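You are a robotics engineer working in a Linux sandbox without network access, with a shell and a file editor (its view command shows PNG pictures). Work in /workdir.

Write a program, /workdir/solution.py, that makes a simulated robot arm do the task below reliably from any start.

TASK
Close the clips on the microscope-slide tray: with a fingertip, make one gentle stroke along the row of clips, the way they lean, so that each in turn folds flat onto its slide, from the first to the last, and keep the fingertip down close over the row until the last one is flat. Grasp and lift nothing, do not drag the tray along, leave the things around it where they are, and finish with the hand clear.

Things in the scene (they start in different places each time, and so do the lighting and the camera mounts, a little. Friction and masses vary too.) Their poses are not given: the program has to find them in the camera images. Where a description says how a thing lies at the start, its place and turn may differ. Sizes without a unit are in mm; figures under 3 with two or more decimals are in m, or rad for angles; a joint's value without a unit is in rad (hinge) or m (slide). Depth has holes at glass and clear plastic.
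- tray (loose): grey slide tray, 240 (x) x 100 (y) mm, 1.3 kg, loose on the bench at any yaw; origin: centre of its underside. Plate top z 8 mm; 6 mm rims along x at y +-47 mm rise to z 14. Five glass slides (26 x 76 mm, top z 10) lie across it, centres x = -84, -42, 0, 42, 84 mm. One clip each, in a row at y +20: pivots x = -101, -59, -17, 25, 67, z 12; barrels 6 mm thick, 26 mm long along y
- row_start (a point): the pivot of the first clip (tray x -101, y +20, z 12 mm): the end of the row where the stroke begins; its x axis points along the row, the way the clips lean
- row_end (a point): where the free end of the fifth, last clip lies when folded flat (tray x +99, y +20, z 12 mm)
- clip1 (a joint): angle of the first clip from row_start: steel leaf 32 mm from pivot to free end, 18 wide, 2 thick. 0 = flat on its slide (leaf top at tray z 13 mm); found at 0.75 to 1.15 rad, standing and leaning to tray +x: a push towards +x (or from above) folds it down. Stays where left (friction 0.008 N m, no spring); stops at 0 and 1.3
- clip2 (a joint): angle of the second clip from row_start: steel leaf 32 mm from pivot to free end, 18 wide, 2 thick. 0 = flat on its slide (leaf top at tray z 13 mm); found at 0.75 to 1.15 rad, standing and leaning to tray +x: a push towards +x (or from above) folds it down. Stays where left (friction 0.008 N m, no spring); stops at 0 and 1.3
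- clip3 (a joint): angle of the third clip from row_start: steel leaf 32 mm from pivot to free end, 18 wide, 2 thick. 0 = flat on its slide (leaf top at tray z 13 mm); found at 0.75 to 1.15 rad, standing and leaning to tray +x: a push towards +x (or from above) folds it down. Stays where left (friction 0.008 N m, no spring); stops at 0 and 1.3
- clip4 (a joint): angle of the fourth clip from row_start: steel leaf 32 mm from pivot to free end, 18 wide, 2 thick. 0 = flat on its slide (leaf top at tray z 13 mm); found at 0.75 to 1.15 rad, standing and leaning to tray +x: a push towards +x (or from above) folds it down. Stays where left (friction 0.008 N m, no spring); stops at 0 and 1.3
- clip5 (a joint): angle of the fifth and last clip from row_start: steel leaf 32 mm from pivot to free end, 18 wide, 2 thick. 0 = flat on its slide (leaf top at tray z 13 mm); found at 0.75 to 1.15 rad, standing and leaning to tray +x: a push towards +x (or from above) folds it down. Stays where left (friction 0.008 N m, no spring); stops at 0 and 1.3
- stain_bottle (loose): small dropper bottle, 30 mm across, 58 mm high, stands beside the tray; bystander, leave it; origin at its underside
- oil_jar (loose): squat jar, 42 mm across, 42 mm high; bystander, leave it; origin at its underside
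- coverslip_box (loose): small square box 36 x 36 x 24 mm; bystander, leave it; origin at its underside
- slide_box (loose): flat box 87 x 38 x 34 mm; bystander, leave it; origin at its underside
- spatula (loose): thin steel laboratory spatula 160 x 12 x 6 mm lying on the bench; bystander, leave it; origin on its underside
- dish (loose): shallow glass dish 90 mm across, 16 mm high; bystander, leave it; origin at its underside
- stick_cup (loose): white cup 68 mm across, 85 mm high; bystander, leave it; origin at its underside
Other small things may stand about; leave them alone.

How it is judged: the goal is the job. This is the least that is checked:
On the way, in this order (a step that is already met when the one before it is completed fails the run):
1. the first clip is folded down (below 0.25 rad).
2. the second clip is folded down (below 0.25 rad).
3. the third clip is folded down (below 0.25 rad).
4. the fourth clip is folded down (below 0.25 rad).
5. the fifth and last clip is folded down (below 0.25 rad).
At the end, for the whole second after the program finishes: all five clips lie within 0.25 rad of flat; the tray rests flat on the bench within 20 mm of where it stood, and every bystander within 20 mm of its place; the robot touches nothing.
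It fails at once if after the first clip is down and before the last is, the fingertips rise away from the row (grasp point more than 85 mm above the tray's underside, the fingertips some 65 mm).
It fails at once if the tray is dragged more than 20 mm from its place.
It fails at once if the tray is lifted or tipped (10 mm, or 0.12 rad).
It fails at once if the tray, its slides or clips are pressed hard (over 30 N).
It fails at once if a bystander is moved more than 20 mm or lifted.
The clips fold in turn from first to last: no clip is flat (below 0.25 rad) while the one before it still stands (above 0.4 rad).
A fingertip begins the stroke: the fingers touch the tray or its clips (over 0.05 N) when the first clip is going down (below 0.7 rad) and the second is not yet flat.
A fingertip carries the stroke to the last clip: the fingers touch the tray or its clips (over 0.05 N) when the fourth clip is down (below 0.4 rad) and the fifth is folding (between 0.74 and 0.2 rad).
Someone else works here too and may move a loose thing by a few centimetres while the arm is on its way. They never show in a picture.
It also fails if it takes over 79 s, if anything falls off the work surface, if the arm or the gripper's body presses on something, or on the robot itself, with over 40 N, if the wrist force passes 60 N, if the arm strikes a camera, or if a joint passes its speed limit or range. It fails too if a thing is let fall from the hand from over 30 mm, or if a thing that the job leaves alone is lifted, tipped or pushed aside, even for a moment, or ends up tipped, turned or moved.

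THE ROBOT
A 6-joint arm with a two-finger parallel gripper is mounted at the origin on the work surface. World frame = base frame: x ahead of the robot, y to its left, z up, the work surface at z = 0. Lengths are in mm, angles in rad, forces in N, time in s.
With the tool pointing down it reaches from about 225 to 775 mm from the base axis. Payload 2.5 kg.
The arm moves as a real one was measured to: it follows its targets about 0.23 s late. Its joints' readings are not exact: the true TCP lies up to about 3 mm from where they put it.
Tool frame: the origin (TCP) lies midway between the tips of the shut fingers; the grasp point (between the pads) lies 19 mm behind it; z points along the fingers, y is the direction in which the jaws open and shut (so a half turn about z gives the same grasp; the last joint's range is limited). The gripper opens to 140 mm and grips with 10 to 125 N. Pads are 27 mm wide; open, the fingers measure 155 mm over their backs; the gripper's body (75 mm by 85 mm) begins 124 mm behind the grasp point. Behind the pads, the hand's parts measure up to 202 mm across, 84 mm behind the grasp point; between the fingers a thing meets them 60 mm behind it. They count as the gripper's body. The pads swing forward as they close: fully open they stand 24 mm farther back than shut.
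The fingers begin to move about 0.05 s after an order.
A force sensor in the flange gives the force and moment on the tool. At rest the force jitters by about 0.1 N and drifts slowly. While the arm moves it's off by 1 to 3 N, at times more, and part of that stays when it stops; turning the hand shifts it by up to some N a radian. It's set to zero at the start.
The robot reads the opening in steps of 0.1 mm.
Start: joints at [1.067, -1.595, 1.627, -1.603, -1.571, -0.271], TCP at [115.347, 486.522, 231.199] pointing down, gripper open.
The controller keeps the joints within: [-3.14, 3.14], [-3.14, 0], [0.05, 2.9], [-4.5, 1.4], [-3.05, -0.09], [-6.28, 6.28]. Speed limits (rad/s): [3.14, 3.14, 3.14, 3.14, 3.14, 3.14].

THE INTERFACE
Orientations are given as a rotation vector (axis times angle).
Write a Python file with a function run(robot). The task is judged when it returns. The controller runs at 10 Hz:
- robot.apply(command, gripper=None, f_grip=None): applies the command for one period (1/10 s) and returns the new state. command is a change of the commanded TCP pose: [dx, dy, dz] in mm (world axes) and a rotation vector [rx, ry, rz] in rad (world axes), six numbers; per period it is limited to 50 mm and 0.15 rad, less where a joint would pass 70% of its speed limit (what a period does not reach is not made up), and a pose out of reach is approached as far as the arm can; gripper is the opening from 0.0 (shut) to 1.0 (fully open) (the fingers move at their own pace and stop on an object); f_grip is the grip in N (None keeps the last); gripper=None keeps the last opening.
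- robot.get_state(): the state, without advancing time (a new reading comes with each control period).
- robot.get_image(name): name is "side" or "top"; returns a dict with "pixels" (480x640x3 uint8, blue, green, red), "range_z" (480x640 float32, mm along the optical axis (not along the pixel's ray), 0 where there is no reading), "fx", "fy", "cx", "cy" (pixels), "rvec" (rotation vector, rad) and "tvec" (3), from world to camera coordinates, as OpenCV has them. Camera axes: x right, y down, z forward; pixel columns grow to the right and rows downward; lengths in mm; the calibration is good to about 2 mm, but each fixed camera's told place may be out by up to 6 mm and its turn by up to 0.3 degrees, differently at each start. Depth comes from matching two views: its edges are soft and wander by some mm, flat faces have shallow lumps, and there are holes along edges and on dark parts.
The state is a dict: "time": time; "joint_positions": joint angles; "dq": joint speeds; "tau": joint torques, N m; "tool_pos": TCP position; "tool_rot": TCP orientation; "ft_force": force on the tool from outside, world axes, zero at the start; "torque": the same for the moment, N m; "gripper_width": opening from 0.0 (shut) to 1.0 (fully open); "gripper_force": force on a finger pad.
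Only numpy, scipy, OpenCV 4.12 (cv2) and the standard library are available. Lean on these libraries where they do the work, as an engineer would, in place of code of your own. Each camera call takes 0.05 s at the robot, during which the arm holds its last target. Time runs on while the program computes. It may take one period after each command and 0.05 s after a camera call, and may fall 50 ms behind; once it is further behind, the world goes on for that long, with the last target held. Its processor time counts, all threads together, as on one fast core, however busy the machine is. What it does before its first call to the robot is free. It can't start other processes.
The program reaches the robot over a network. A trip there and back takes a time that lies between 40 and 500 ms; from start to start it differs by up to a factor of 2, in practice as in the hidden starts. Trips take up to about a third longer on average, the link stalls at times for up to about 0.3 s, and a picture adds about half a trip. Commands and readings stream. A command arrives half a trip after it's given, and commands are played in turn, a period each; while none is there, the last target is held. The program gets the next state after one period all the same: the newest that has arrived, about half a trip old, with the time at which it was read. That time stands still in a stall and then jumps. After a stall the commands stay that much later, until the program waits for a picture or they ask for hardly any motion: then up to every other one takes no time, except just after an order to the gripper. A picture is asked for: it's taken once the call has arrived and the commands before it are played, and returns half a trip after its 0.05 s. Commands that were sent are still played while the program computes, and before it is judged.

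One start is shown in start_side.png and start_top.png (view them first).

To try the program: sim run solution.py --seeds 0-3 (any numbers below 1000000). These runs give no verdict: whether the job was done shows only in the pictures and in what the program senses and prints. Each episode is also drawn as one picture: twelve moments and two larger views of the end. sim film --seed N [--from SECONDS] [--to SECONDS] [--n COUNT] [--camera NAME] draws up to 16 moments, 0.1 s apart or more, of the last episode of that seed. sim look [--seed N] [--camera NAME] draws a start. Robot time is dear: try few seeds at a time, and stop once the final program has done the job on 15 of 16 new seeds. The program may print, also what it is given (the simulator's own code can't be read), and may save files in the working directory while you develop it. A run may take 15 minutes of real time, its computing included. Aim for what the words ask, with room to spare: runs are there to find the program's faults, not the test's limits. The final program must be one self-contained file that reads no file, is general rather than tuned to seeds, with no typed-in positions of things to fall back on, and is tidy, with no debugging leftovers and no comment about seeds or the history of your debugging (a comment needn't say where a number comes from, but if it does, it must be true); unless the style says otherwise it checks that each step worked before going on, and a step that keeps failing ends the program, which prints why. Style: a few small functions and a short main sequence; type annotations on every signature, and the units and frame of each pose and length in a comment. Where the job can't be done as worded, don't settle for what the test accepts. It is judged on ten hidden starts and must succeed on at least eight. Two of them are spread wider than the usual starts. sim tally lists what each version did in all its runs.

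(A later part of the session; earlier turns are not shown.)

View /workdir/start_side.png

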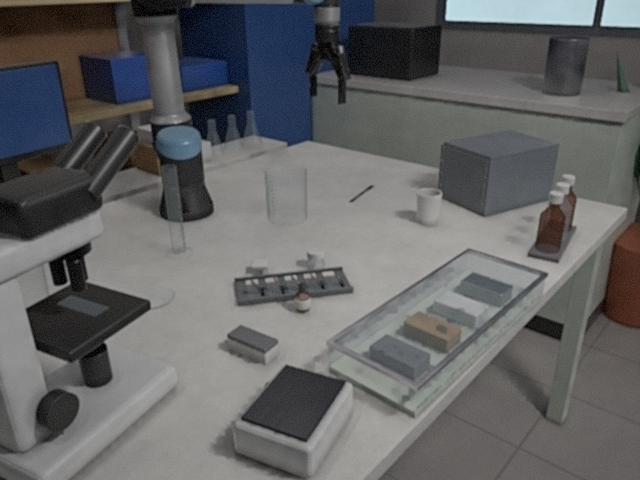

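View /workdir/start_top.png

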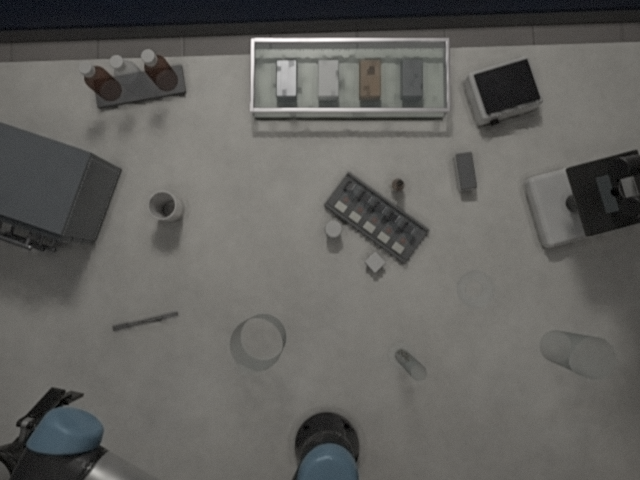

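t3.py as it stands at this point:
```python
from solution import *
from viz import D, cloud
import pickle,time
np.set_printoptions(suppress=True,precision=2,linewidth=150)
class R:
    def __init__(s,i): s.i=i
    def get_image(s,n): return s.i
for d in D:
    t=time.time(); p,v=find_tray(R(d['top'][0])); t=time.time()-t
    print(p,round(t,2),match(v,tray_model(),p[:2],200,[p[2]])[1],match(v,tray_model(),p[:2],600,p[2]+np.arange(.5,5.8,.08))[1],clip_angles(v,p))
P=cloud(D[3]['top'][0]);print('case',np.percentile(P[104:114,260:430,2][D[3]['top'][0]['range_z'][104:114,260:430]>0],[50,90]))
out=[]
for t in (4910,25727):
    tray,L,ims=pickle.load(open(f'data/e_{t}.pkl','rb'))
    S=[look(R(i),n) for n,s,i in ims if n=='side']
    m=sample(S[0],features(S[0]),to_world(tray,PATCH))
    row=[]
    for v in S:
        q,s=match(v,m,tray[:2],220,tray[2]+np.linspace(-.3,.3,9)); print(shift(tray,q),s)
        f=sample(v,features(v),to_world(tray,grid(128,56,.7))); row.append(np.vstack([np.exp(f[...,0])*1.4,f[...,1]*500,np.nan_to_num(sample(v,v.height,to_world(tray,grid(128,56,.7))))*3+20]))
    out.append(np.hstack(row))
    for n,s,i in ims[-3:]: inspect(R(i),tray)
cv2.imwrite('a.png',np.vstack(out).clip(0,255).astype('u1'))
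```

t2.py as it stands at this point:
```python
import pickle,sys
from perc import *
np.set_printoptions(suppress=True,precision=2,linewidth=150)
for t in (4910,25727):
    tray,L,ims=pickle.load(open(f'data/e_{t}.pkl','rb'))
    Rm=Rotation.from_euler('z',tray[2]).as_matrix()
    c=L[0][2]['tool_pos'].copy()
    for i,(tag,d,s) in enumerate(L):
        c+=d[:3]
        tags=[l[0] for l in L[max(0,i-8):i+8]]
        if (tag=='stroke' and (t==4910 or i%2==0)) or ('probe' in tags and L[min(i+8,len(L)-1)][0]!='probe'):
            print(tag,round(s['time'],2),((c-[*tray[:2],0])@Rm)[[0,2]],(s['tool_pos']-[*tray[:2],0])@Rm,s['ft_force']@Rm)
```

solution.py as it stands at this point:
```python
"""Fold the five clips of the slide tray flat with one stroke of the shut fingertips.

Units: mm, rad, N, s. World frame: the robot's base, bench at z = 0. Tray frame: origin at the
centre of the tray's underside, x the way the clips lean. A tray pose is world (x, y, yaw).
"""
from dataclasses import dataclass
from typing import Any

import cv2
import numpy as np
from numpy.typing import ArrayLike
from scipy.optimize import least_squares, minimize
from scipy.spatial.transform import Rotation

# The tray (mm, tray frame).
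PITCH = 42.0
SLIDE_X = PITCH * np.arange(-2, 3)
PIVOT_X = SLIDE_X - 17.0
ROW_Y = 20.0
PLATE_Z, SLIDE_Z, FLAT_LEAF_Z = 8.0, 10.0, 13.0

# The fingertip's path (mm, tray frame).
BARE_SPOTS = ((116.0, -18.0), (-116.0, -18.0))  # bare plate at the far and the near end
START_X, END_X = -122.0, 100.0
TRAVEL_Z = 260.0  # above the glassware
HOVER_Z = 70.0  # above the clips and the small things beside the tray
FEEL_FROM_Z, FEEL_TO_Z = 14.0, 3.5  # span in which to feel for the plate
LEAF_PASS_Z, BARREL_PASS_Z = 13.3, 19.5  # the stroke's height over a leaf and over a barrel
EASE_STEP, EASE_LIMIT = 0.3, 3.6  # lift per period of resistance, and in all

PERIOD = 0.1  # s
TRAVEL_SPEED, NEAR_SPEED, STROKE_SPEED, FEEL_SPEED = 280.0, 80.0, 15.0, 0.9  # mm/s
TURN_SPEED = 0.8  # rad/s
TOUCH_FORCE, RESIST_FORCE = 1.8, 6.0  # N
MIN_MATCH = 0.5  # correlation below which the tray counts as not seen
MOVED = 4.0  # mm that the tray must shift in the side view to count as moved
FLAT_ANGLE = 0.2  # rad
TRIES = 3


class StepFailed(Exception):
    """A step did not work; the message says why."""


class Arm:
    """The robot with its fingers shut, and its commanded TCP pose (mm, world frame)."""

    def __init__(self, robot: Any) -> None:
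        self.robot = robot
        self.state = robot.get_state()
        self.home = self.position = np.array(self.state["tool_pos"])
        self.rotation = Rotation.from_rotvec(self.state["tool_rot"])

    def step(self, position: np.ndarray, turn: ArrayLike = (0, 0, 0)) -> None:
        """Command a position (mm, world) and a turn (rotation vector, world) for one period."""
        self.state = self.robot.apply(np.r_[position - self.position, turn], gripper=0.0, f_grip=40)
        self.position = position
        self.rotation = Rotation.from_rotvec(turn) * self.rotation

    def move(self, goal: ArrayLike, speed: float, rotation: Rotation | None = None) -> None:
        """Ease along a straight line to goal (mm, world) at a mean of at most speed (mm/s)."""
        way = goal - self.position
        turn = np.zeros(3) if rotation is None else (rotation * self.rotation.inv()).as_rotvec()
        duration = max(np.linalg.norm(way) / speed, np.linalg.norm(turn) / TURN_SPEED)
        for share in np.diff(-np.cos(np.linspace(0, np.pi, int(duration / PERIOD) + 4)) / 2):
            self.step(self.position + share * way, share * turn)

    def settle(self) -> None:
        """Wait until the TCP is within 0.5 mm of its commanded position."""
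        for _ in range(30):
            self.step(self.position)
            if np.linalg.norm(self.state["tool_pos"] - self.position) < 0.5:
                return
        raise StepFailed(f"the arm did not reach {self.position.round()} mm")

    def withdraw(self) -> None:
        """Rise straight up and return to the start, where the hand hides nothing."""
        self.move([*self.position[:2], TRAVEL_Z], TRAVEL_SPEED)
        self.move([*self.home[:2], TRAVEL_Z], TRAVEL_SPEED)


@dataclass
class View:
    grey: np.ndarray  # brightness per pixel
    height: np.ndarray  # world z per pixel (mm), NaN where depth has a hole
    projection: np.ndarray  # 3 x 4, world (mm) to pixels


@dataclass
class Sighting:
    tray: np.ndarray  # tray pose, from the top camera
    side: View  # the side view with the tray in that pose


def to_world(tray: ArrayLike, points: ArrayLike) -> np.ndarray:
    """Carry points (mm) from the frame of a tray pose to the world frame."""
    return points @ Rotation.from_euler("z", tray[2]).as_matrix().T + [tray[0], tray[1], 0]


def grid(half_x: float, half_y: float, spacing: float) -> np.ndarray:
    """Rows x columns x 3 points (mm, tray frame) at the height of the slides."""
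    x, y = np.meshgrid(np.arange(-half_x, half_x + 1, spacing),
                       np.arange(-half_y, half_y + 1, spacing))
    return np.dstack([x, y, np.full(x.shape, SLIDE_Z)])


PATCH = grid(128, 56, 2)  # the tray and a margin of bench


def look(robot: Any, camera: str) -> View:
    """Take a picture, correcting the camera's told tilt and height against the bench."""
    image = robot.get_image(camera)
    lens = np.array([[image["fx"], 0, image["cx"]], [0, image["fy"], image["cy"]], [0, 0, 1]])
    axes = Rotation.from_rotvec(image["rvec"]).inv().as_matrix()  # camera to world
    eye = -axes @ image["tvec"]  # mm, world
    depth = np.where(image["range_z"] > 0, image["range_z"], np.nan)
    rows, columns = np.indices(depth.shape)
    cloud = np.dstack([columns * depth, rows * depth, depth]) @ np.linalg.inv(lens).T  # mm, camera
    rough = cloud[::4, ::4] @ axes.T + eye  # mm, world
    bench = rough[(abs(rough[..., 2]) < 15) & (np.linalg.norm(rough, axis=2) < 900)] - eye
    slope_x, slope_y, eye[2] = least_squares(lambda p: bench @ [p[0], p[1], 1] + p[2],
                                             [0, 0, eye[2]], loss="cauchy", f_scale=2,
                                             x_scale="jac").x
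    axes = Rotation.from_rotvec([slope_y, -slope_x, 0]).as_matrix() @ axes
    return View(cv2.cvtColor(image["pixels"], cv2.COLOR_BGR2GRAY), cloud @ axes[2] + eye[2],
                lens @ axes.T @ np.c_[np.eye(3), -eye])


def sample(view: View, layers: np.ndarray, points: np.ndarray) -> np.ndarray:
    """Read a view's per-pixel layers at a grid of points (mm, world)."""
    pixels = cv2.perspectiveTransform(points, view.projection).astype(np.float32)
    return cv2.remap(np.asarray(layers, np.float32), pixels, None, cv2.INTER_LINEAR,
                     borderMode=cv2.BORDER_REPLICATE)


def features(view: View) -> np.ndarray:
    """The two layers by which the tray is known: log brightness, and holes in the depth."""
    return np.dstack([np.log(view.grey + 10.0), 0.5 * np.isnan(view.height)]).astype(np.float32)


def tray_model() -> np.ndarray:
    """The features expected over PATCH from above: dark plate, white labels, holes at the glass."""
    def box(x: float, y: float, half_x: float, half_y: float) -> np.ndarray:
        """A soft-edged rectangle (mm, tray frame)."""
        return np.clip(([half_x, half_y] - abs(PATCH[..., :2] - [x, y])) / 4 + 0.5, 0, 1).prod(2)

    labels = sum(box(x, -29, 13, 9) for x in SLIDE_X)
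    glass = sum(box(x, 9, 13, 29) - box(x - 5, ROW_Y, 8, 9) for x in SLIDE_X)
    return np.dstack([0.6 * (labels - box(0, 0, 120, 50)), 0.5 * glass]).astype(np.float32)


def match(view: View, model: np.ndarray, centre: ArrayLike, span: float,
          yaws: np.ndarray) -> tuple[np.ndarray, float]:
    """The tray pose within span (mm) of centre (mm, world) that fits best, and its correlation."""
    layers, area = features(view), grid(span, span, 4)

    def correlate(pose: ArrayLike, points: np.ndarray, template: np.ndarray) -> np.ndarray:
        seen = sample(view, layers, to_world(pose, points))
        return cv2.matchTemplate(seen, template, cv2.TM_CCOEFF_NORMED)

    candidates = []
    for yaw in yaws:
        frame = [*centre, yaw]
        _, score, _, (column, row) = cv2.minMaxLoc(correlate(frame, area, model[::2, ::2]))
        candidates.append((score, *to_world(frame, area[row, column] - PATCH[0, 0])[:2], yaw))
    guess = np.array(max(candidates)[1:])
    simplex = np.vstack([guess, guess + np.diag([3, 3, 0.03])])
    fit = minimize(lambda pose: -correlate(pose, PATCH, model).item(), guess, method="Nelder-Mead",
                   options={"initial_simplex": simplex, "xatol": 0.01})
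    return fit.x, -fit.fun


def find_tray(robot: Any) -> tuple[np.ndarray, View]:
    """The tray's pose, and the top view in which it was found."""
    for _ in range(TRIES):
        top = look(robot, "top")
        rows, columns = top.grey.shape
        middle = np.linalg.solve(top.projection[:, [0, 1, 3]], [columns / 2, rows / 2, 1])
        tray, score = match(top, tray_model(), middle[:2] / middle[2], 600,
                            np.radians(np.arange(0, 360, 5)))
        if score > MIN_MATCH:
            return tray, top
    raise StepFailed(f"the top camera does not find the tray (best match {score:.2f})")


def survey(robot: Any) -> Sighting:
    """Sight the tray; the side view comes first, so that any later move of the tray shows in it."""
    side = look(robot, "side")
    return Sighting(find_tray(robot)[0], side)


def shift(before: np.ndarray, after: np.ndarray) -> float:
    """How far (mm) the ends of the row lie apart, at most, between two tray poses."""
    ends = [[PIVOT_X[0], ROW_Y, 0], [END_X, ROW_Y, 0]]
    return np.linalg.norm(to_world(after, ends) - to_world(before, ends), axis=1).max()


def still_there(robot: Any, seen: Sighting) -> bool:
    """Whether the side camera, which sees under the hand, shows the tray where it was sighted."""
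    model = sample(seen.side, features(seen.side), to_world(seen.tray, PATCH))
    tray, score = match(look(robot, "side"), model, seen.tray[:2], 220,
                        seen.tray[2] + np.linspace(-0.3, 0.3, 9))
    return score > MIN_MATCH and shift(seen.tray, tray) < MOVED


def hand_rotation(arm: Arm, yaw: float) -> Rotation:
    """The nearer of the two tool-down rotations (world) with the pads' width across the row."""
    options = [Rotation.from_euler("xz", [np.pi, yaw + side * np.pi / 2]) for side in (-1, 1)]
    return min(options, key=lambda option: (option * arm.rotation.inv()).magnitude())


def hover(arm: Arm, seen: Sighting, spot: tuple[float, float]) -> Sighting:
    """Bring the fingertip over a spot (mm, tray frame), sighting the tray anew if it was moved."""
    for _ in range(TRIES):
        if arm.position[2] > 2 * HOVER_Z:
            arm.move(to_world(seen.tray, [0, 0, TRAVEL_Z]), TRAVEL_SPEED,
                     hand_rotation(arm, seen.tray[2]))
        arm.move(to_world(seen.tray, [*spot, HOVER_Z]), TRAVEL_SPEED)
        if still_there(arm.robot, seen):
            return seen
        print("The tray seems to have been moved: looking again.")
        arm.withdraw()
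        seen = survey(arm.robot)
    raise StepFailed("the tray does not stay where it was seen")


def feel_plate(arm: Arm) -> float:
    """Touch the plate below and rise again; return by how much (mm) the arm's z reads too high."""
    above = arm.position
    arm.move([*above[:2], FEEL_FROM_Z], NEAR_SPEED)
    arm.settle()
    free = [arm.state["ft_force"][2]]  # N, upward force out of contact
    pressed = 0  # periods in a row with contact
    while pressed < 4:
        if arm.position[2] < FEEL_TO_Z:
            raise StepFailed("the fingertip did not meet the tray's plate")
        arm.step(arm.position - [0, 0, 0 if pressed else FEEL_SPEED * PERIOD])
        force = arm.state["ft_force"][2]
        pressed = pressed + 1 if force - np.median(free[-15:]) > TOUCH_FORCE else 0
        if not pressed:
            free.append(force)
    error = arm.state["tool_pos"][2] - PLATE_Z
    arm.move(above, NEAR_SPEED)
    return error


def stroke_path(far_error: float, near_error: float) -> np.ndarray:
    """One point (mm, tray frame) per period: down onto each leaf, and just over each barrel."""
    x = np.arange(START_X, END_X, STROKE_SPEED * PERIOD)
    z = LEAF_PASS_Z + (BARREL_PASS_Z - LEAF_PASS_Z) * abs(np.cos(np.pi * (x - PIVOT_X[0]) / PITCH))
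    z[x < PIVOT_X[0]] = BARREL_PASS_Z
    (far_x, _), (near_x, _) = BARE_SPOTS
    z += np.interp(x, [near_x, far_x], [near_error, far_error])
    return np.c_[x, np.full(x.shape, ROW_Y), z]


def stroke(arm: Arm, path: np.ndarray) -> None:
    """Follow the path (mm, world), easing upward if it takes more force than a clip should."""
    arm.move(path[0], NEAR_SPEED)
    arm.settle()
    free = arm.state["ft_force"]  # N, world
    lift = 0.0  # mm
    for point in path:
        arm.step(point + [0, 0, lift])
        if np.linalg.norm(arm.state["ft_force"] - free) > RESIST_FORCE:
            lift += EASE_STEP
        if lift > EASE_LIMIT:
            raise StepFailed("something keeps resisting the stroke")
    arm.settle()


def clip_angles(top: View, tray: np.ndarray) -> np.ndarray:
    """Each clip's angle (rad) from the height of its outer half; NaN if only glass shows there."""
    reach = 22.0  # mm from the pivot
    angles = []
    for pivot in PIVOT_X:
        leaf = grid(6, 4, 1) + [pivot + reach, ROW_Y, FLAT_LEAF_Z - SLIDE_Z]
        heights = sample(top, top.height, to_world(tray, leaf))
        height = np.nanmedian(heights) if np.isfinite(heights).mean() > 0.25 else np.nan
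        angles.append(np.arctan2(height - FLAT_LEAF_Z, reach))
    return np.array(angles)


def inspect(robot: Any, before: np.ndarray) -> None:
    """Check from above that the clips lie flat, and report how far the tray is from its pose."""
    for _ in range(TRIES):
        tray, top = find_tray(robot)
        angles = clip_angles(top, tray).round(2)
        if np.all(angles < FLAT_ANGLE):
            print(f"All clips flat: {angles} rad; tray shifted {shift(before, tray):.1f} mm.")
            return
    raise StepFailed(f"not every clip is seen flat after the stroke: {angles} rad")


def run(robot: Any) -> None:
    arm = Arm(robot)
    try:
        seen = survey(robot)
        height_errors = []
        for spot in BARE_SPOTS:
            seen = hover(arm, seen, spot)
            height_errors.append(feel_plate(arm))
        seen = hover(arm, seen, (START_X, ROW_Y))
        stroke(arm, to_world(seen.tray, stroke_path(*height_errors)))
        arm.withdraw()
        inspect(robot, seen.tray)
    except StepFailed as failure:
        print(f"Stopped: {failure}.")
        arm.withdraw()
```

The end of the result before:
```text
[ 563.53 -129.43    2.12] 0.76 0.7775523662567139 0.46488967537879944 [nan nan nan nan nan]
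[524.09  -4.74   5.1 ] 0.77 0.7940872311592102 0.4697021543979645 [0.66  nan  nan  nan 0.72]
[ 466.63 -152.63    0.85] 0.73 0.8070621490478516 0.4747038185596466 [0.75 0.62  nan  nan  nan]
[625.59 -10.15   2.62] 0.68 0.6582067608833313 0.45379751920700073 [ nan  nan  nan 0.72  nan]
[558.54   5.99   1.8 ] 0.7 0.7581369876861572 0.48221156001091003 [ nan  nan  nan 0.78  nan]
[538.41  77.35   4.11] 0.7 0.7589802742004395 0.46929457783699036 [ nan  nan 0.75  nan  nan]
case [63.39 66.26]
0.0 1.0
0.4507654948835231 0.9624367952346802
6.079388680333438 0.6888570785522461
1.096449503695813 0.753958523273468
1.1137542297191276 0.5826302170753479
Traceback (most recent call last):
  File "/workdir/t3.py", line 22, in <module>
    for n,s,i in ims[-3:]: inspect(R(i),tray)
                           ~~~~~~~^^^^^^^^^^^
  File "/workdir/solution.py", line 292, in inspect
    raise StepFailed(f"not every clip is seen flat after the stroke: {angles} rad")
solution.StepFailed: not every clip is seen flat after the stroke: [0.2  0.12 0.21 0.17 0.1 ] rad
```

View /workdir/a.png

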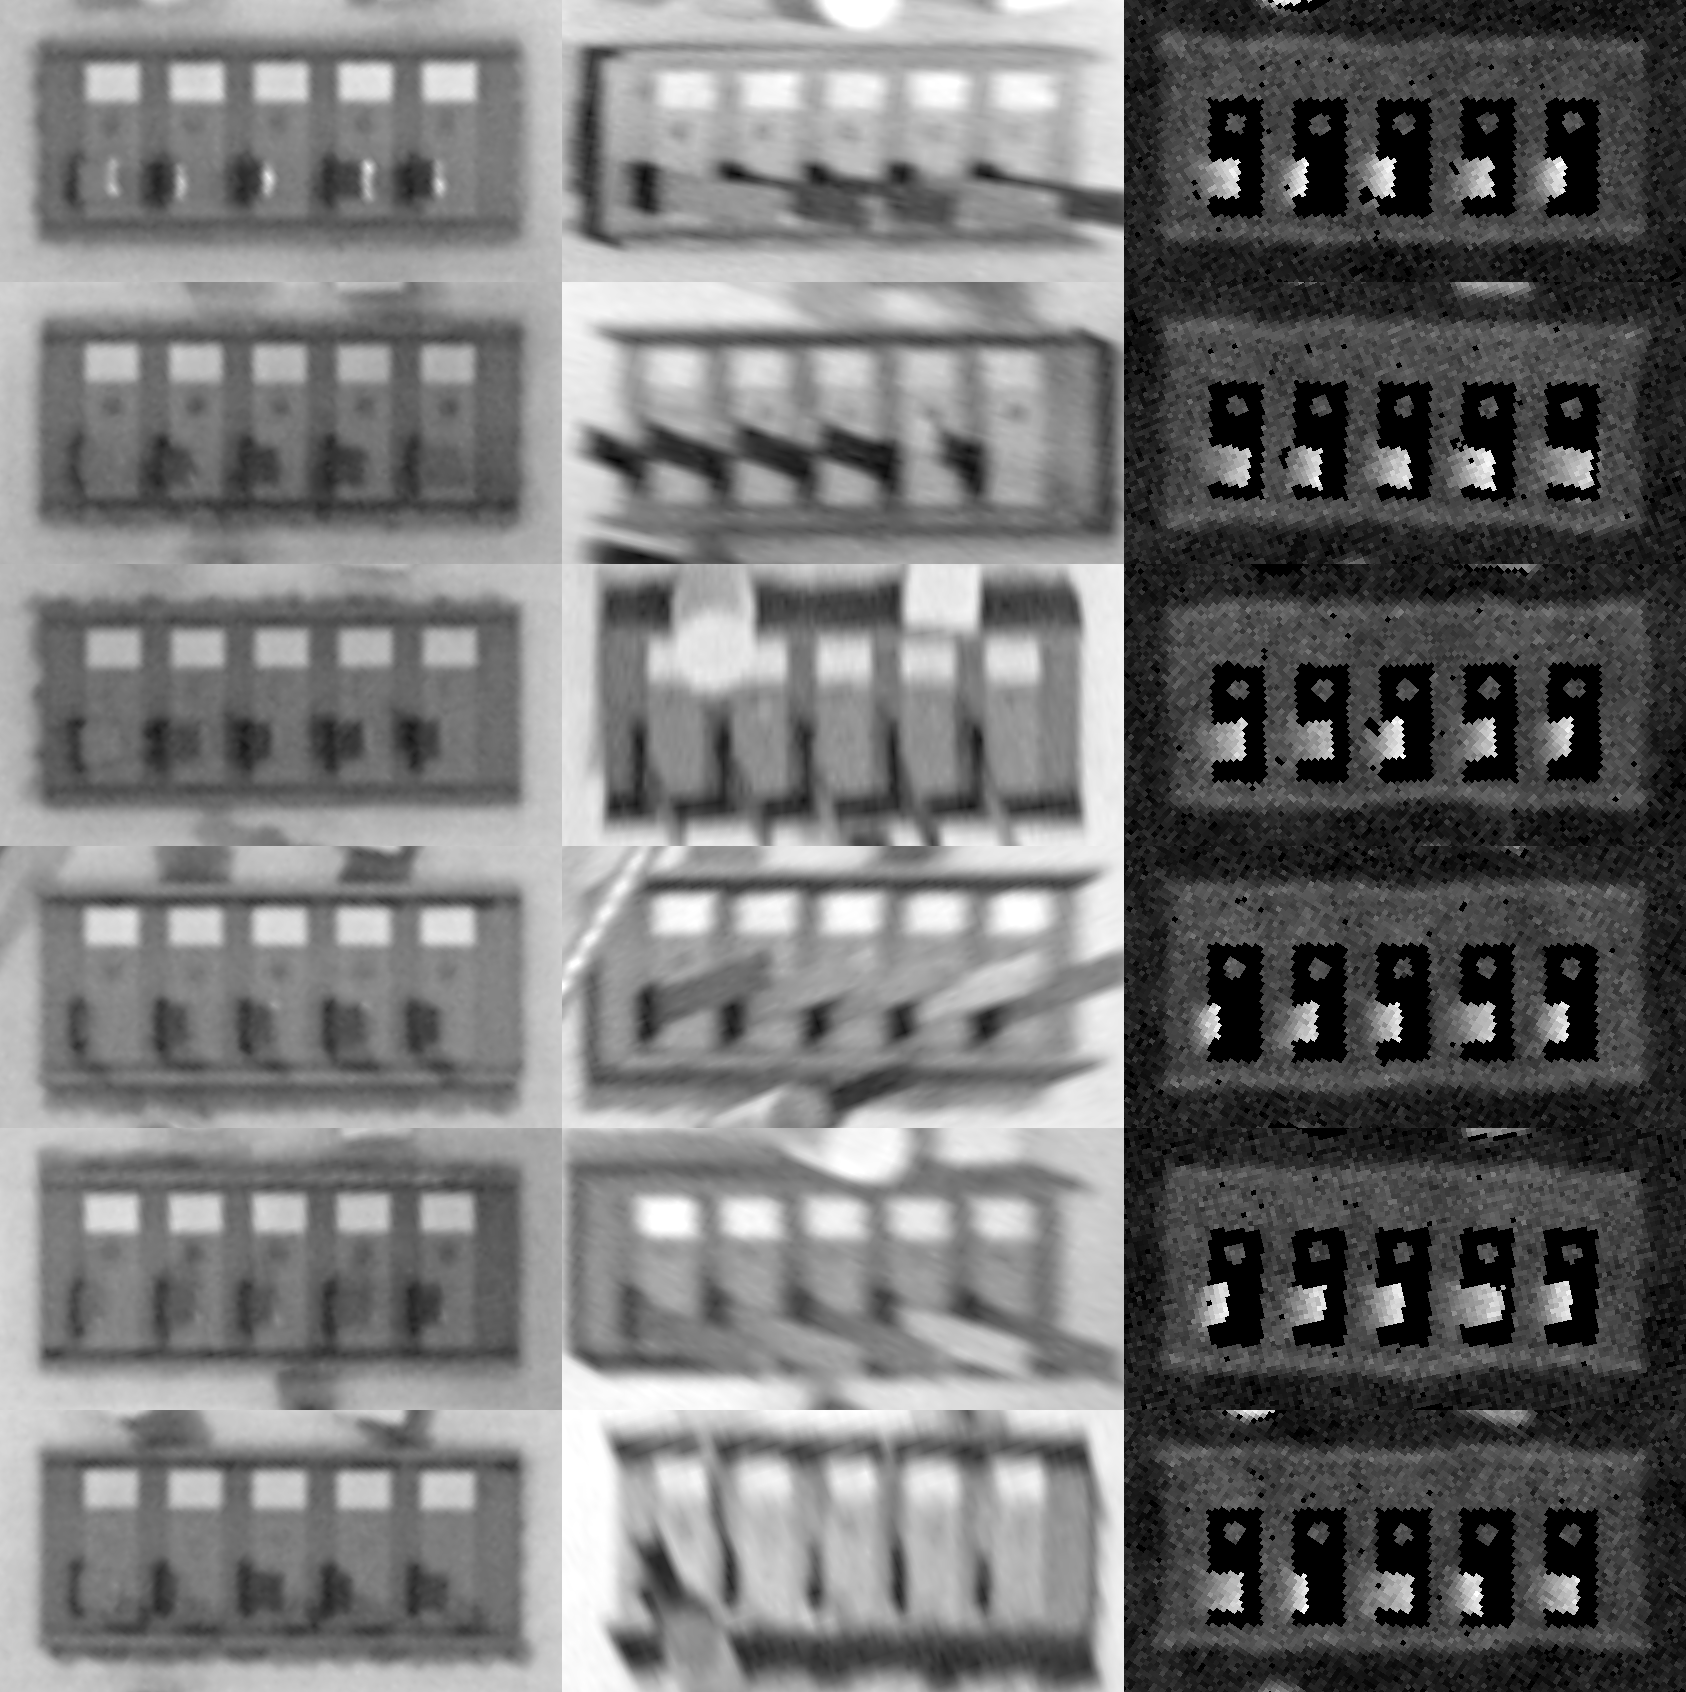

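```bash
cd /workdir; sed -i 's/inspect(R(i),tray)/print(clip_angles(*find_tray(R(i))[::-1]))/' t3.py; python3 t3.py | tail -16
```

View /workdir/a.png

```text
0.0 1.0
0.4507654948835231 0.9624367952346802
6.079388680333438 0.6888570785522461
1.096449503695813 0.753958523273468
1.1137542297191276 0.5826302170753479
[0.2  0.12 0.21 0.17 0.1 ]
[0.21 0.14 0.17 0.12 0.12]
[0.19 0.15 0.1  0.17 0.2 ]
0.009311438276765435 0.9999998211860657
0.5282654855296438 0.8899793028831482
0.14358325934466923 0.9670742154121399
0.6858655301426958 0.9658604264259338
1.2689996868999274 0.6630609631538391
[0.21 0.19 0.12 0.13 0.06]
[0.1  0.15 0.05 0.08 0.11]
[0.15 0.11 0.08 0.07 0.1 ]
```

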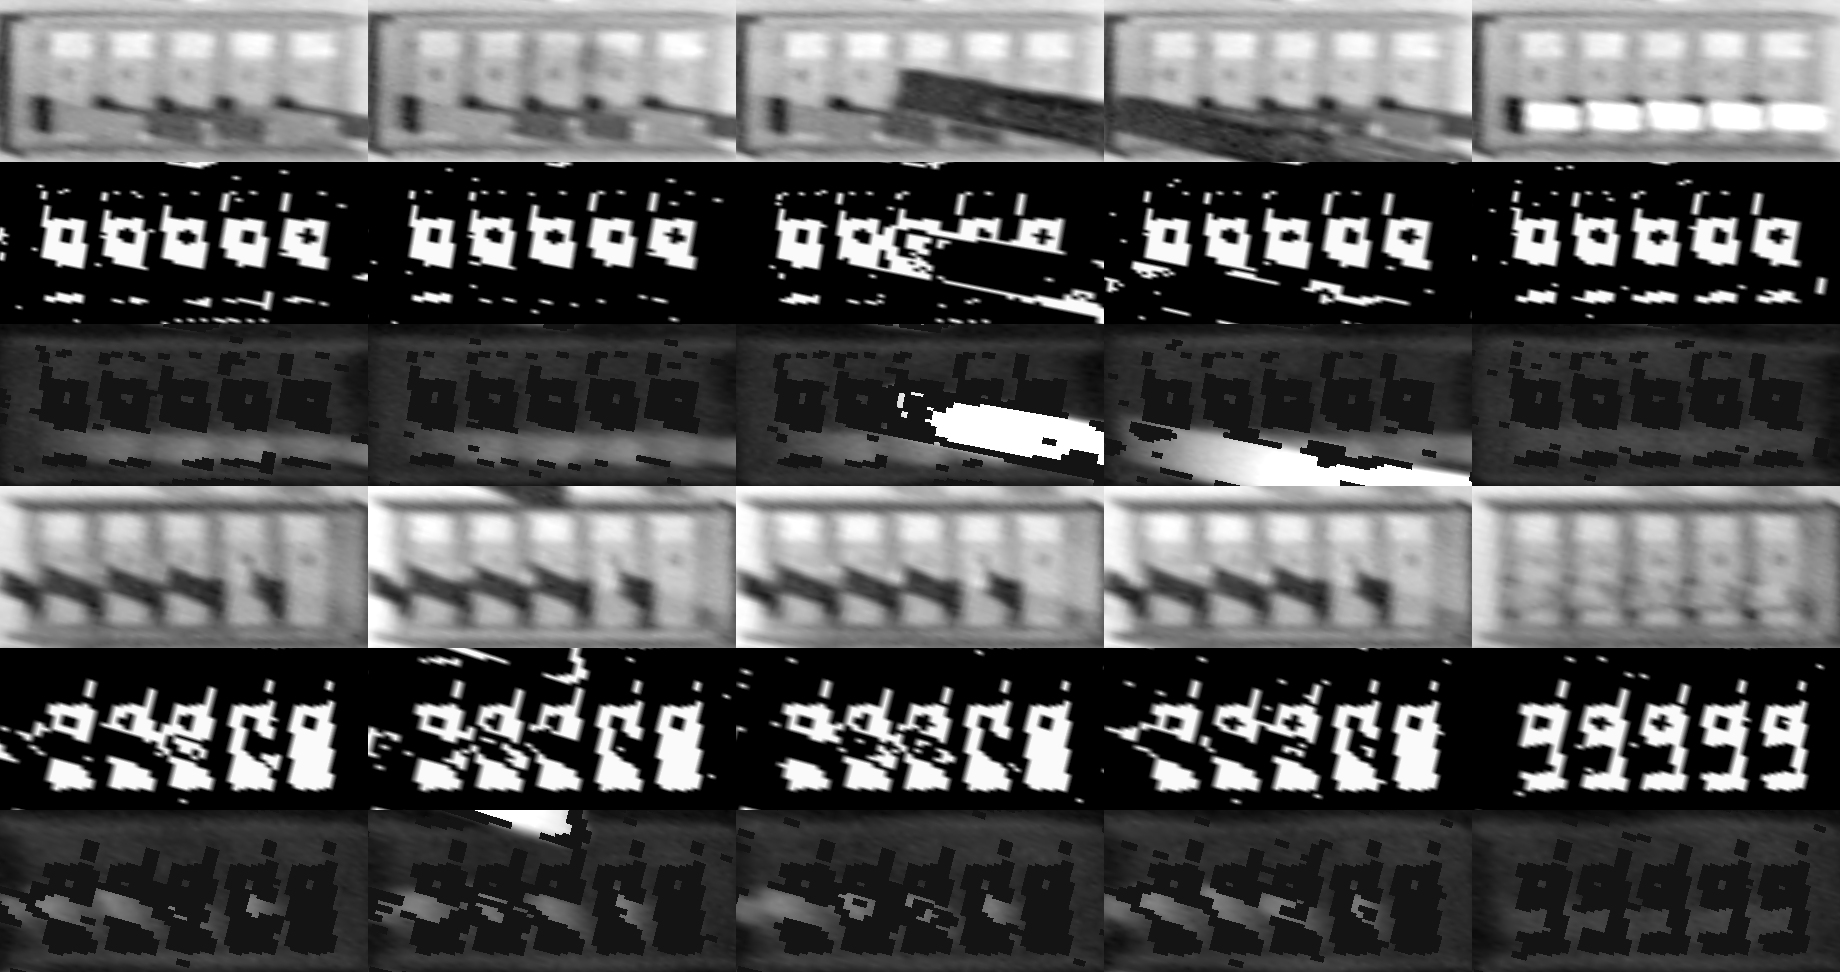

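```bash
cd /workdir; python3 - <<'E'
s=open('solution.py').read()
s=s.replace('''def match(view: View, model: np.ndarray, centre: ArrayLike, span: float,
          yaws: np.ndarray) -> tuple[np.ndarray, float]:''','''def match(view: View, model: np.ndarray, centre: ArrayLike, span: float, yaws: np.ndarray,
          mask: np.ndarray | None = None) -> tuple[np.ndarray, float]:''')
s=s.replace('''    def correlate(pose: ArrayLike, points: np.ndarray, template: np.ndarray) -> np.ndarray:
        seen = sample(view, layers, to_world(pose, points))
        return cv2.matchTemplate(seen, template, cv2.TM_CCOEFF_NORMED)
''','''    def correlate(pose: ArrayLike, points: np.ndarray, stride: int) -> np.ndarray:
        return cv2.matchTemplate(sample(view, layers, to_world(pose, points)),
                                 model[::stride, ::stride], cv2.TM_CCOEFF_NORMED,
                                 mask=None if mask is None else mask[::stride, ::stride])
''')
s=s.replace("correlate(frame, area, model[::2, ::2])","correlate(frame, area, 2)").replace("correlate(pose, PATCH, model)","correlate(pose, PATCH, 1)")
a=s.index("def still_there"); b=s.index("def hand_rotation")
s=s[:a]+'''def still_there(arm: Arm, seen: Sighting) -> bool:
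    """Whether the side camera, which sees past the fingers, shows the tray where it was sighted."""
    side = look(arm.robot, "side")
    fingers = arm.position + np.array([[[0, 0, 10], [0, 0, 150]]])  # their axis: mm, world
    tip, root = cv2.perspectiveTransform(fingers, side.projection)[0].astype(int)
    unhidden = cv2.line(np.ones_like(side.grey), tip, root, 0, thickness=26)
    patch = to_world(seen.tray, PATCH)
    tray, score = match(side, sample(seen.side, features(seen.side), patch), seen.tray[:2], 220,
                        seen.tray[2] + np.linspace(-0.3, 0.3, 9), sample(side, unhidden, patch))
    return score > MIN_MATCH and shift(seen.tray, tray) < MOVED


'''+s[b:]
s=s.replace("still_there(arm.robot, seen)","still_there(arm, seen)").replace("MIN_MATCH = 0.5 ","MIN_MATCH = 0.45 ")
open('solution.py','w').write(s)
E
cat > t4.py <<'E'
import solution as S, pickle, numpy as np, time, cv2
from types import SimpleNamespace as N
m0=S.match
def m(*a):
    t=time.time(); r=m0(*a); print('  shift %.1f score %.2f t %.2f'%(S.shift(tray,r[0]),r[1],time.time()-t),end=' '); return r
S.match=m
for t in (4910,25727):
    tray,L,ims=pickle.load(open(f'data/e_{t}.pkl','rb'))
    sd=[(s,i) for n,s,i in ims if n=='side']
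    seen=S.Sighting(tray,S.look(N(get_image=lambda n:sd[0][1]),'side'))
    for s,i in sd[1:4]:
        for d in ([0,0],[10,0],[42,0],[0,20]):
            G=S.to_world(tray,S.grid(50,50,100)); G2=S.to_world(tray,S.grid(50,50,100)+[*d,0])
            H=cv2.getPerspectiveTransform(*[cv2.perspectiveTransform(g,seen.side.projection).reshape(4,2).astype('f4') for g in(G,G2)])
            v=S.look(N(get_image=lambda n:i),'side'); v.grey=cv2.warpPerspective(v.grey,H,(640,480)); v.height=cv2.warpPerspective(v.height,H,(640,480),flags=0)
            l0=S.look; S.look=lambda *a:v
            print(d,S.still_there(N(robot=0,position=s['tool_pos']),seen)); S.look=l0
E
python3 t4.py
cat > tail.py <<'E'

import pickle as _p
_L=[];_I=[];_E={}
_m,_run,_fp,_st=match,run,feel_plate,stroke
def match(*a):
    r=_m(*a); print('side' if len(a)>5 else 'top',r[0].round(2),round(r[1],2),'t',_L[-1][1]['time'] if _L else 0)
    if len(a)<=5 and 'a' not in _E: _E['tray']=r[0]
    return r
def feel_plate(arm):
    n=len(_L); e=_fp(arm); f=[l[1]['ft_force'][2] for l in _L[n:]]; print('zerr %.2f peak %.1f'%(e,max(f)-np.median(f))); return e
def stroke(arm,path):
    _E['a']=len(_L); _E['path']=path; _st(arm,path); _E['b']=len(_L); print('lift',round(arm.position[2]-path[-1,2],2))
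def run(robot):
    class R:
        get_state=staticmethod(robot.get_state)
        def apply(s,c,**k): st=robot.apply(c,**k); _L.append((c,st)); return st
        def get_image(s,n): i=robot.get_image(n); _I.append((n,i)); return i
    try: _run(R())
    finally:
        t=abs(int(_I[1][1]['tvec'][0]*1000)); print('tag',t)
        _p.dump((_E,_L,_I),open('/workdir/data/r_%d.pkl'%t,'wb'))
E
cat solution.py tail.py > dev.py; sim run dev.py --seeds 2-5
```

```text
  shift 0.4 score 0.96 t 0.35 [0, 0] True
  shift 9.7 score 0.96 t 0.34 [10, 0] False
  shift 41.8 score 0.95 t 0.35 [42, 0] False
  shift 19.8 score 0.96 t 0.34 [0, 20] False
  shift 0.9 score 0.97 t 0.33 [0, 0] True
  shift 9.7 score 0.96 t 0.33 [10, 0] False
  shift 41.6 score 0.96 t 0.30 [42, 0] False
  shift 20.9 score 0.97 t 0.32 [0, 20] False
  shift 0.9 score 0.97 t 0.37 [0, 0] True
  shift 8.8 score 0.96 t 0.31 [10, 0] False
  shift 41.0 score 0.96 t 0.30 [42, 0] False
  shift 20.3 score 0.97 t 0.37 [0, 20] False
  shift 0.4 score 0.96 t 0.28 [0, 0] True
  shift 9.9 score 0.95 t 0.39 [10, 0] False
  shift 42.0 score 0.95 t 0.32 [42, 0] False
  shift 20.3 score 0.95 t 0.32 [0, 20] False
  shift 0.2 score 0.97 t 0.38 [0, 0] True
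  shift 10.1 score 0.96 t 0.35 [10, 0] False
  shift 42.2 score 0.96 t 0.30 [42, 0] False
  shift 20.3 score 0.96 t 0.29 [0, 20] False
  shift 0.7 score 0.97 t 0.38 [0, 0] True
  shift 10.5 score 0.97 t 0.36 [10, 0] False
  shift 42.7 score 0.96 t 0.39 [42, 0] False
  shift 20.3 score 0.96 t 0.35 [0, 20] False
seed 2: ran (50.94 s, 2.23 s of it while the program computed)
  peaks (forces smoothed over 0.04 s; joint_speed as a share of its limit): {'wrist_N': 12.39, 'joint_speed': 0.55}
  printed:
    top [ 466.79 -152.71    0.85] 0.81 t 0
    side [ 466.1  -153.11    0.85] 0.98 t 5.55
    zerr 1.70 peak 9.1
    side [ 465.81 -152.44    0.85] 0.98 t 15.975
    zerr 1.37 peak 12.5
    side [ 465.95 -152.73    0.85] 0.98 t 26.2083
    lift 0.0
    top [ 466.37 -152.71    0.85] 0.76 t 48.1667
    All clips flat: [ 0.06 -0.06  0.04  0.04 -0.04] rad; tray shifted 0.4 mm.
    tag 5075
seed 3: ran (50.18 s, 2.34 s of it while the program computed)
  peaks (forces smoothed over 0.04 s; joint_speed as a share of its limit): {'wrist_N': 13.56, 'joint_speed': 0.3}
  printed:
    top [625.73 -10.19   2.62] 0.66 t 0
    side [625.86 -10.93   2.62] 0.97 t 5.4083
    zerr 1.59 peak 12.0
    side [625.95 -10.33   2.62] 0.98 t 16.1917
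    zerr 2.53 peak 7.1
    side [625.7  -10.42   2.62] 0.97 t 25.4417
    lift 0.0
    top [625.83  -9.89   2.61] 0.61 t 47.2333
    All clips flat: [ 0.06  0.05 -0.03 -0.04  0.06] rad; tray shifted 0.7 mm.
    tag 16231
seed 4: ran (49.29 s, 2.22 s of it while the program computed)
  peaks (forces smoothed over 0.04 s; joint_speed as a share of its limit): {'wrist_N': 10.69, 'joint_speed': 0.29}
  printed:
    top [558.78   5.83   1.8 ] 0.75 t 0
    side [559.08   6.06   1.8 ] 0.97 t 5.0667
    zerr 1.73 peak 9.7
    side [559.07   5.84   1.8 ] 0.97 t 15.65
    zerr 1.94 peak 9.8
    side [559.25   5.64   1.8 ] 0.96 t 25.1417
    lift 0.0
    top [558.02   6.07   1.8 ] 0.67 t 46.5583
    All clips flat: [-0.05  0.05 -0.02 -0.01  0.05] rad; tray shifted 1.1 mm.
    tag 15206
seed 5: ran (50.09 s, 2.16 s of it while the program computed)
  peaks (forces smoothed over 0.04 s; joint_speed as a share of its limit): {'wrist_N': 12.39, 'joint_speed': 0.51}
  printed:
    top [538.3   77.64   4.11] 0.76 t 0
    side [538.46  77.76   4.11] 0.98 t 5.0833
    zerr 1.29 peak 11.6
    side [538.33  77.99   4.11] 0.97 t 15.8583
    zerr 1.93 peak 9.5
    side [538.39  77.69   4.11] 0.97 t 25.45
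    lift 0.0
    top [538.08  77.64   4.11] 0.71 t 47.3333
    All clips flat: [0.1  0.04 0.02 0.04 0.02] rad; tray shifted 0.2 mm.
    tag 12386
seed 2 drawn, picture: /workdir/pics/film_12_2.png
seed 3 drawn, picture: /workdir/pics/film_12_3.png
seed 4 drawn, picture: /workdir/pics/film_12_4.png
seed 5 drawn, picture: /workdir/pics/film_12_5.png
4 run
```

```bash
cd /workdir; cat > an.py <<'E'
import pickle,sys
from solution import *
np.set_printoptions(suppress=True,precision=1,linewidth=150)
out=[]
class R:
    def __init__(s,i): s.i=i
    def get_image(s,n): return s.i
for t in sys.argv[1:]:
    E,L,I=pickle.load(open(f'data/r_{t}.pkl','rb')); tray=E['tray']; Rm=Rotation.from_euler('z',tray[2]).as_matrix()
    S=[l[1] for l in L[E['a']:E['b']]]
    P=np.array([(s['tool_pos']-[*tray[:2],0])@Rm for s in S]);F=np.array([s['ft_force']@Rm for s in S]); k=P[:,0]>-121.8; P=P[k];F=F[k];F-=np.median(F[:8],0)
    Q=(E['path']-[*tray[:2],0])@Rm; z=P[:,2]-np.interp(P[:,0],Q[:,0],Q[:,2]-stroke_path(0,0)[:,2])
    ph=(P[:,0]-PIVOT_X[0]+21)%42-21; c=np.arange(-14,12,.5)
    on=c[np.argmax([F[(ph<a)&(ph>a-5),0].mean()-F[(ph>=a)&(ph<a+5),0].mean() for a in c])]
    print(t,'onset',on,'maxF',np.linalg.norm(F,axis=1).max().round(1),'minz',np.array([z[abs(P[:,0]-p-21)<8].min() for p in PIVOT_X]))
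    im=np.full((200,720,3),255,'u1'); X=(P[:,0]+125)*3
    for p in PIVOT_X: cv2.line(im,(int((p+125)*3),0),(int((p+125)*3),200),(200,200,200))
    for y,cl in((130-F[:,0]*15,(0,0,255)),(130-F[:,2]*15,(255,0,0)),(60-(z-13)*7,(0,0,0))): cv2.polylines(im,[np.c_[X,y].astype('i4')],False,cl)
    T=[look(R(i),'top') for n,i in I if n=='top']
    g=[cv2.cvtColor(cv2.resize((sample(v,v.grey,to_world(tray,grid(180,120,1)))*1.6).clip(0,255).astype('u1'),(300,200)),8) for v in(T[0],T[-1])]
    d=cv2.cvtColor(cv2.resize(cv2.convertScaleAbs(cv2.absdiff(T[0].grey,T[-1].grey),alpha=5),(267,200),interpolation=3),8)
    out.append(np.hstack([im,*g,d]))
cv2.imwrite('a.png',np.vstack(out))
E
python3 an.py 5075 16231 15206 12386
```

View /workdir/a.png

View /workdir/pics/film_12_3.png

```text
5075 onset -5.5 maxF 1.9 minz [14. 14. 14. 14. 14.]
16231 onset -4.5 maxF 1.9 minz [14.  14.  14.1 14.  14. ]
15206 onset -5.0 maxF 1.9 minz [14.  14.2 14.  14.1 14.1]
12386 onset -4.5 maxF 2.0 minz [14. 14. 14. 14. 14.]
```

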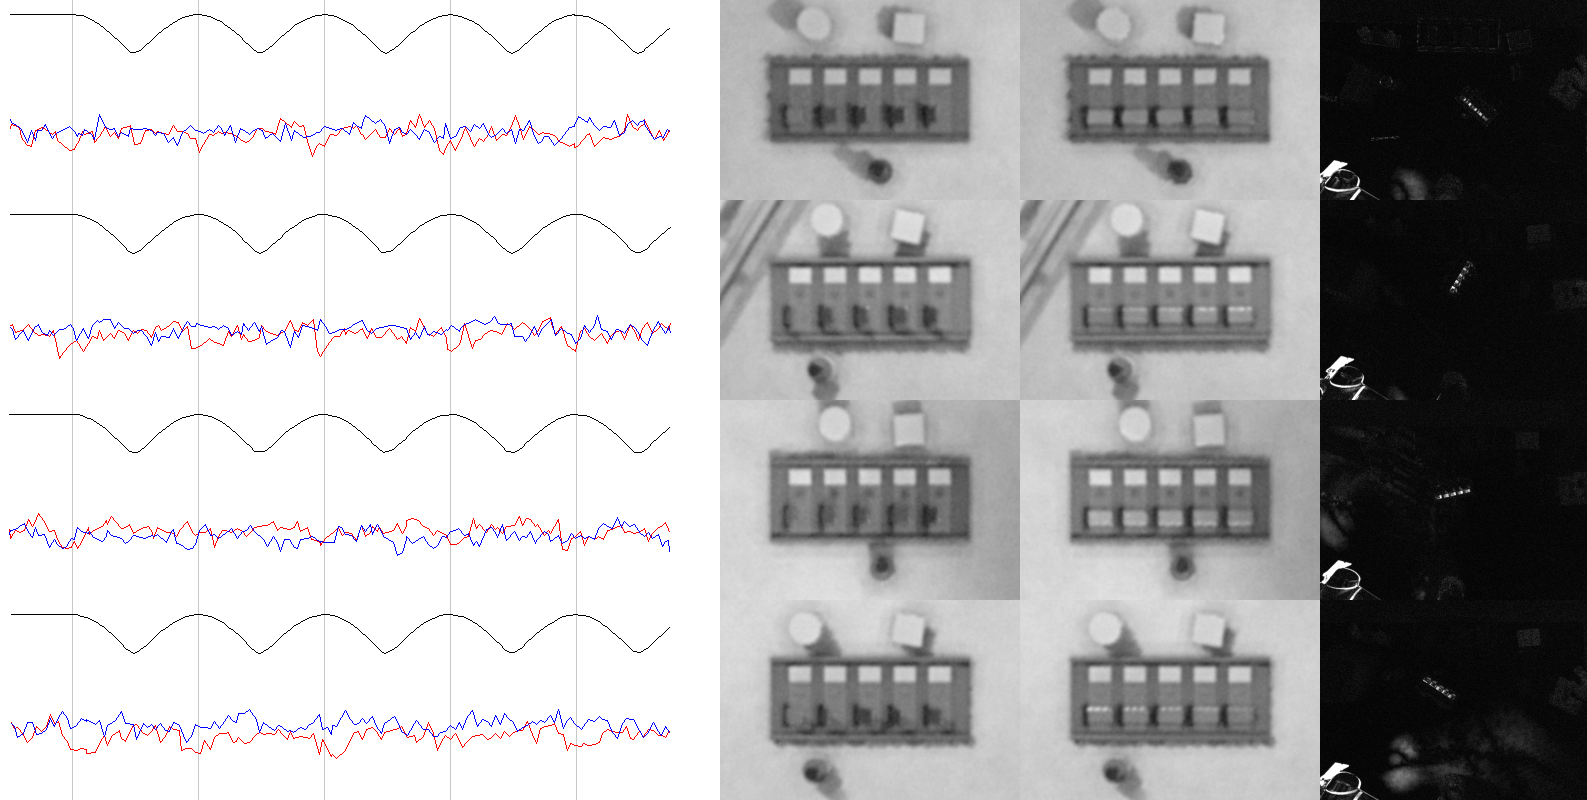

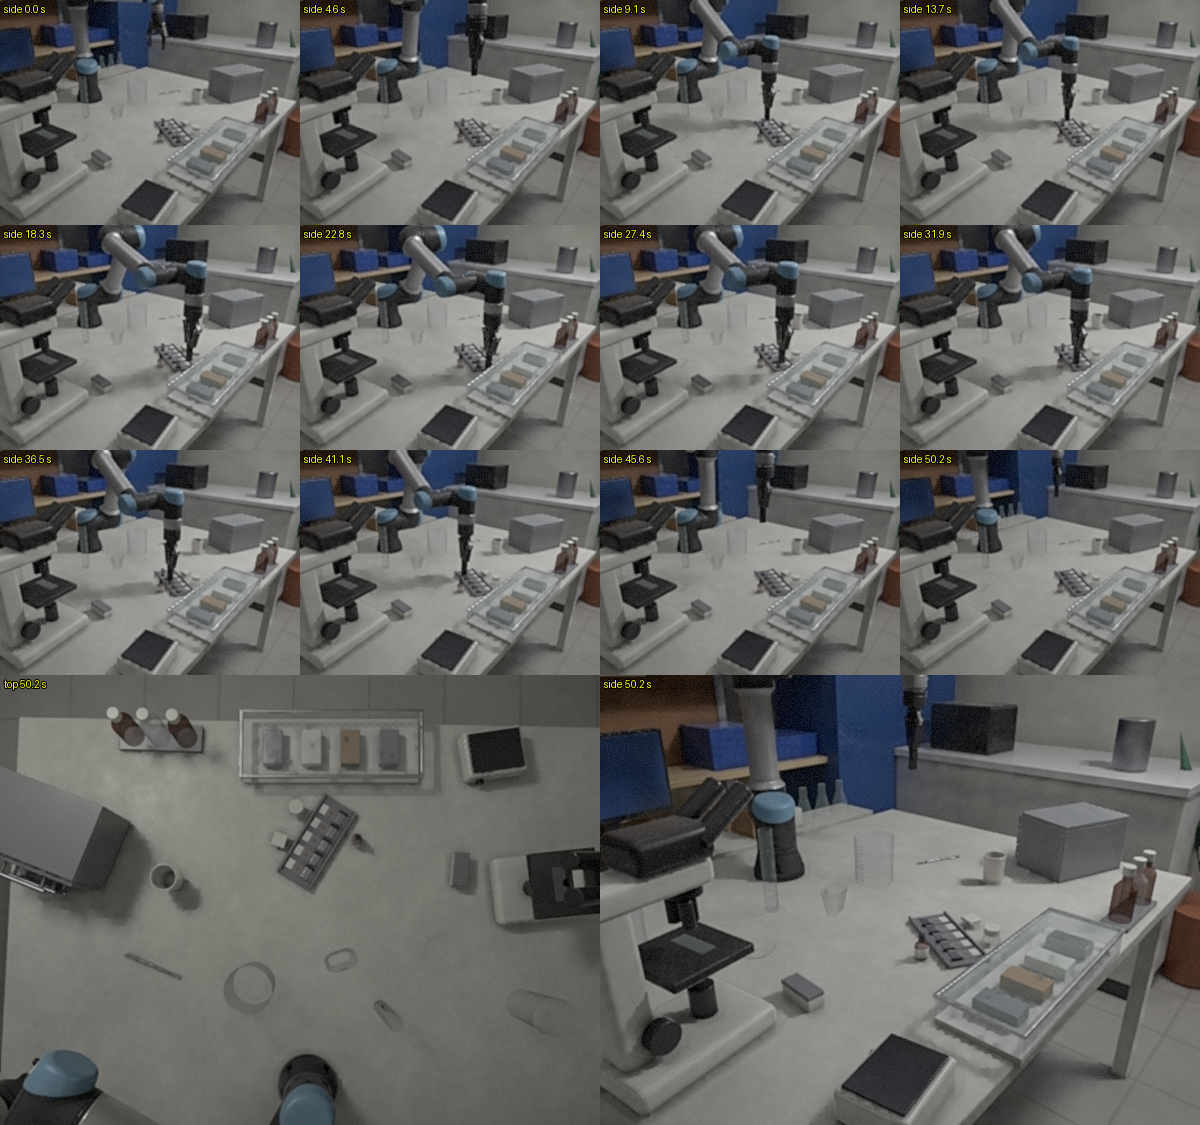

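```bash
cd /workdir; python3 - <<'E'
s=open('solution.py').read()
def r(a,b):
    global s
    assert a in s,a
    s=s.replace(a,b)
r("LEAF_PASS_Z, BARREL_PASS_Z = 13.3, 19.5  # the stroke's height over a leaf and over a barrel","BARREL_PASS_Z = 19.5  # the stroke's height over a clip's barrel")
r("LEAF_PASS_Z","FLAT_LEAF_Z")
r("14.0, 3.5","13.5, 4.5"); r("15.0, 0.9 ","15.0, 0.7 ")
r('''def feel_plate(arm: Arm) -> float:
    """Touch the plate below and rise again; return by how much (mm) the arm's z reads too high."""''','''def feel_plate(arm: Arm) -> float | None:
    """Touch the plate below and rise again; return the TCP's z there (mm, world), if it was met."""''')
r('''    while pressed < 4:
        if arm.position[2] < FEEL_TO_Z:
            raise StepFailed("the fingertip did not meet the tray's plate")
''','''    while pressed < TOUCH_PERIODS and arm.position[2] > FEEL_TO_Z:
''')
r('''    error = arm.state["tool_pos"][2] - PLATE_Z
    arm.move(above, NEAR_SPEED)
    return error
''','''    z = arm.state["tool_pos"][2] if pressed == TOUCH_PERIODS else None
    arm.move(above, NEAR_SPEED)
    return z


def gauge(arm: Arm, seen: Sighting, spot: tuple[float, float]) -> tuple[Sighting, float]:
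    """The latest sighting, and how much (mm) the TCP's z reads high at a spot (mm, tray frame)."""
    for _ in range(TRIES):
        seen = hover(arm, seen, spot)
        z = feel_plate(arm)
        if z is not None:
            return seen, z - PLATE_Z
    raise StepFailed("the fingertip does not meet the tray's plate")
''')
r("TOUCH_FORCE, RESIST_FORCE = 1.8, 6.0  # N\n","TOUCH_FORCE, RESIST_FORCE = 1.8, 6.0  # N\nTOUCH_PERIODS = 4  # a force that lasts this long is contact, not noise\n")
r("BARE_SPOTS = ((116.0, -18.0), (-116.0, -18.0))  # bare plate at the far and the near end","FAR_SPOT, NEAR_SPOT = (116.0, -18.0), (-116.0, -18.0)  # bare plate at the tray's ends")
r("    (far_x, _), (near_x, _) = BARE_SPOTS\n",""); r("[near_x, far_x]","[NEAR_SPOT[0], FAR_SPOT[0]]")
r('''        height_errors = []
        for spot in BARE_SPOTS:
            seen = hover(arm, seen, spot)
            height_errors.append(feel_plate(arm))
''','''        seen, far_error = gauge(arm, seen, FAR_SPOT)
        seen, near_error = gauge(arm, seen, NEAR_SPOT)
''')
r("stroke_path(*height_errors)","stroke_path(far_error, near_error)")
open('solution.py','w').write(s)
E
sim run solution.py --seeds 100-105
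```

```text
seed 100: ran (51.03 s, 2.24 s of it while the program computed)
  peaks (forces smoothed over 0.04 s; joint_speed as a share of its limit): {'wrist_N': 10.56, 'joint_speed': 0.3}
  printed:
    All clips flat: [-0.01 -0.02  0.02  0.02 -0.04] rad; tray shifted 0.6 mm.
seed 101: ran (51.06 s, 2.12 s of it while the program computed)
  peaks (forces smoothed over 0.04 s; joint_speed as a share of its limit): {'wrist_N': 11.43, 'joint_speed': 0.29}
  printed:
    All clips flat: [ 0.   -0.01  0.01 -0.05 -0.06] rad; tray shifted 0.4 mm.
seed 102: ran (51.53 s, 2.19 s of it while the program computed)
  peaks (forces smoothed over 0.04 s; joint_speed as a share of its limit): {'wrist_N': 8.28, 'joint_speed': 0.31}
  printed:
    All clips flat: [ 0.05  0.01  0.07  0.01 -0.04] rad; tray shifted 0.5 mm.
seed 103: ran (51.22 s, 2.17 s of it while the program computed)
  peaks (forces smoothed over 0.04 s; joint_speed as a share of its limit): {'wrist_N': 10.26, 'joint_speed': 0.51}
  printed:
    All clips flat: [0.01 0.02 0.03 0.   0.02] rad; tray shifted 0.5 mm.
seed 104: ran (49.88 s, 2.34 s of it while the program computed)
  peaks (forces smoothed over 0.04 s; joint_speed as a share of its limit): {'wrist_N': 8.94, 'joint_speed': 0.27}
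  printed:
    All clips flat: [ 0.04 -0.05  0.07  0.05  0.01] rad; tray shifted 0.2 mm.
seed 105: ran (50.38 s, 2.23 s of it while the program computed)
  peaks (forces smoothed over 0.04 s; joint_speed as a share of its limit): {'wrist_N': 7.89, 'joint_speed': 0.28}
  printed:
    All clips flat: [ 0.03  0.11  0.05  0.08 -0.05] rad; tray shifted 0.6 mm.
seed 100 drawn, picture: /workdir/pics/film_18_100.png
seed 101 drawn, picture: /workdir/pics/film_18_101.png
seed 102 drawn, picture: /workdir/pics/film_18_102.png
seed 103 drawn, picture: /workdir/pics/film_18_103.png
seed 104 drawn, picture: /workdir/pics/film_18_104.png
seed 105 drawn, picture: /workdir/pics/film_18_105.png
6 run
```

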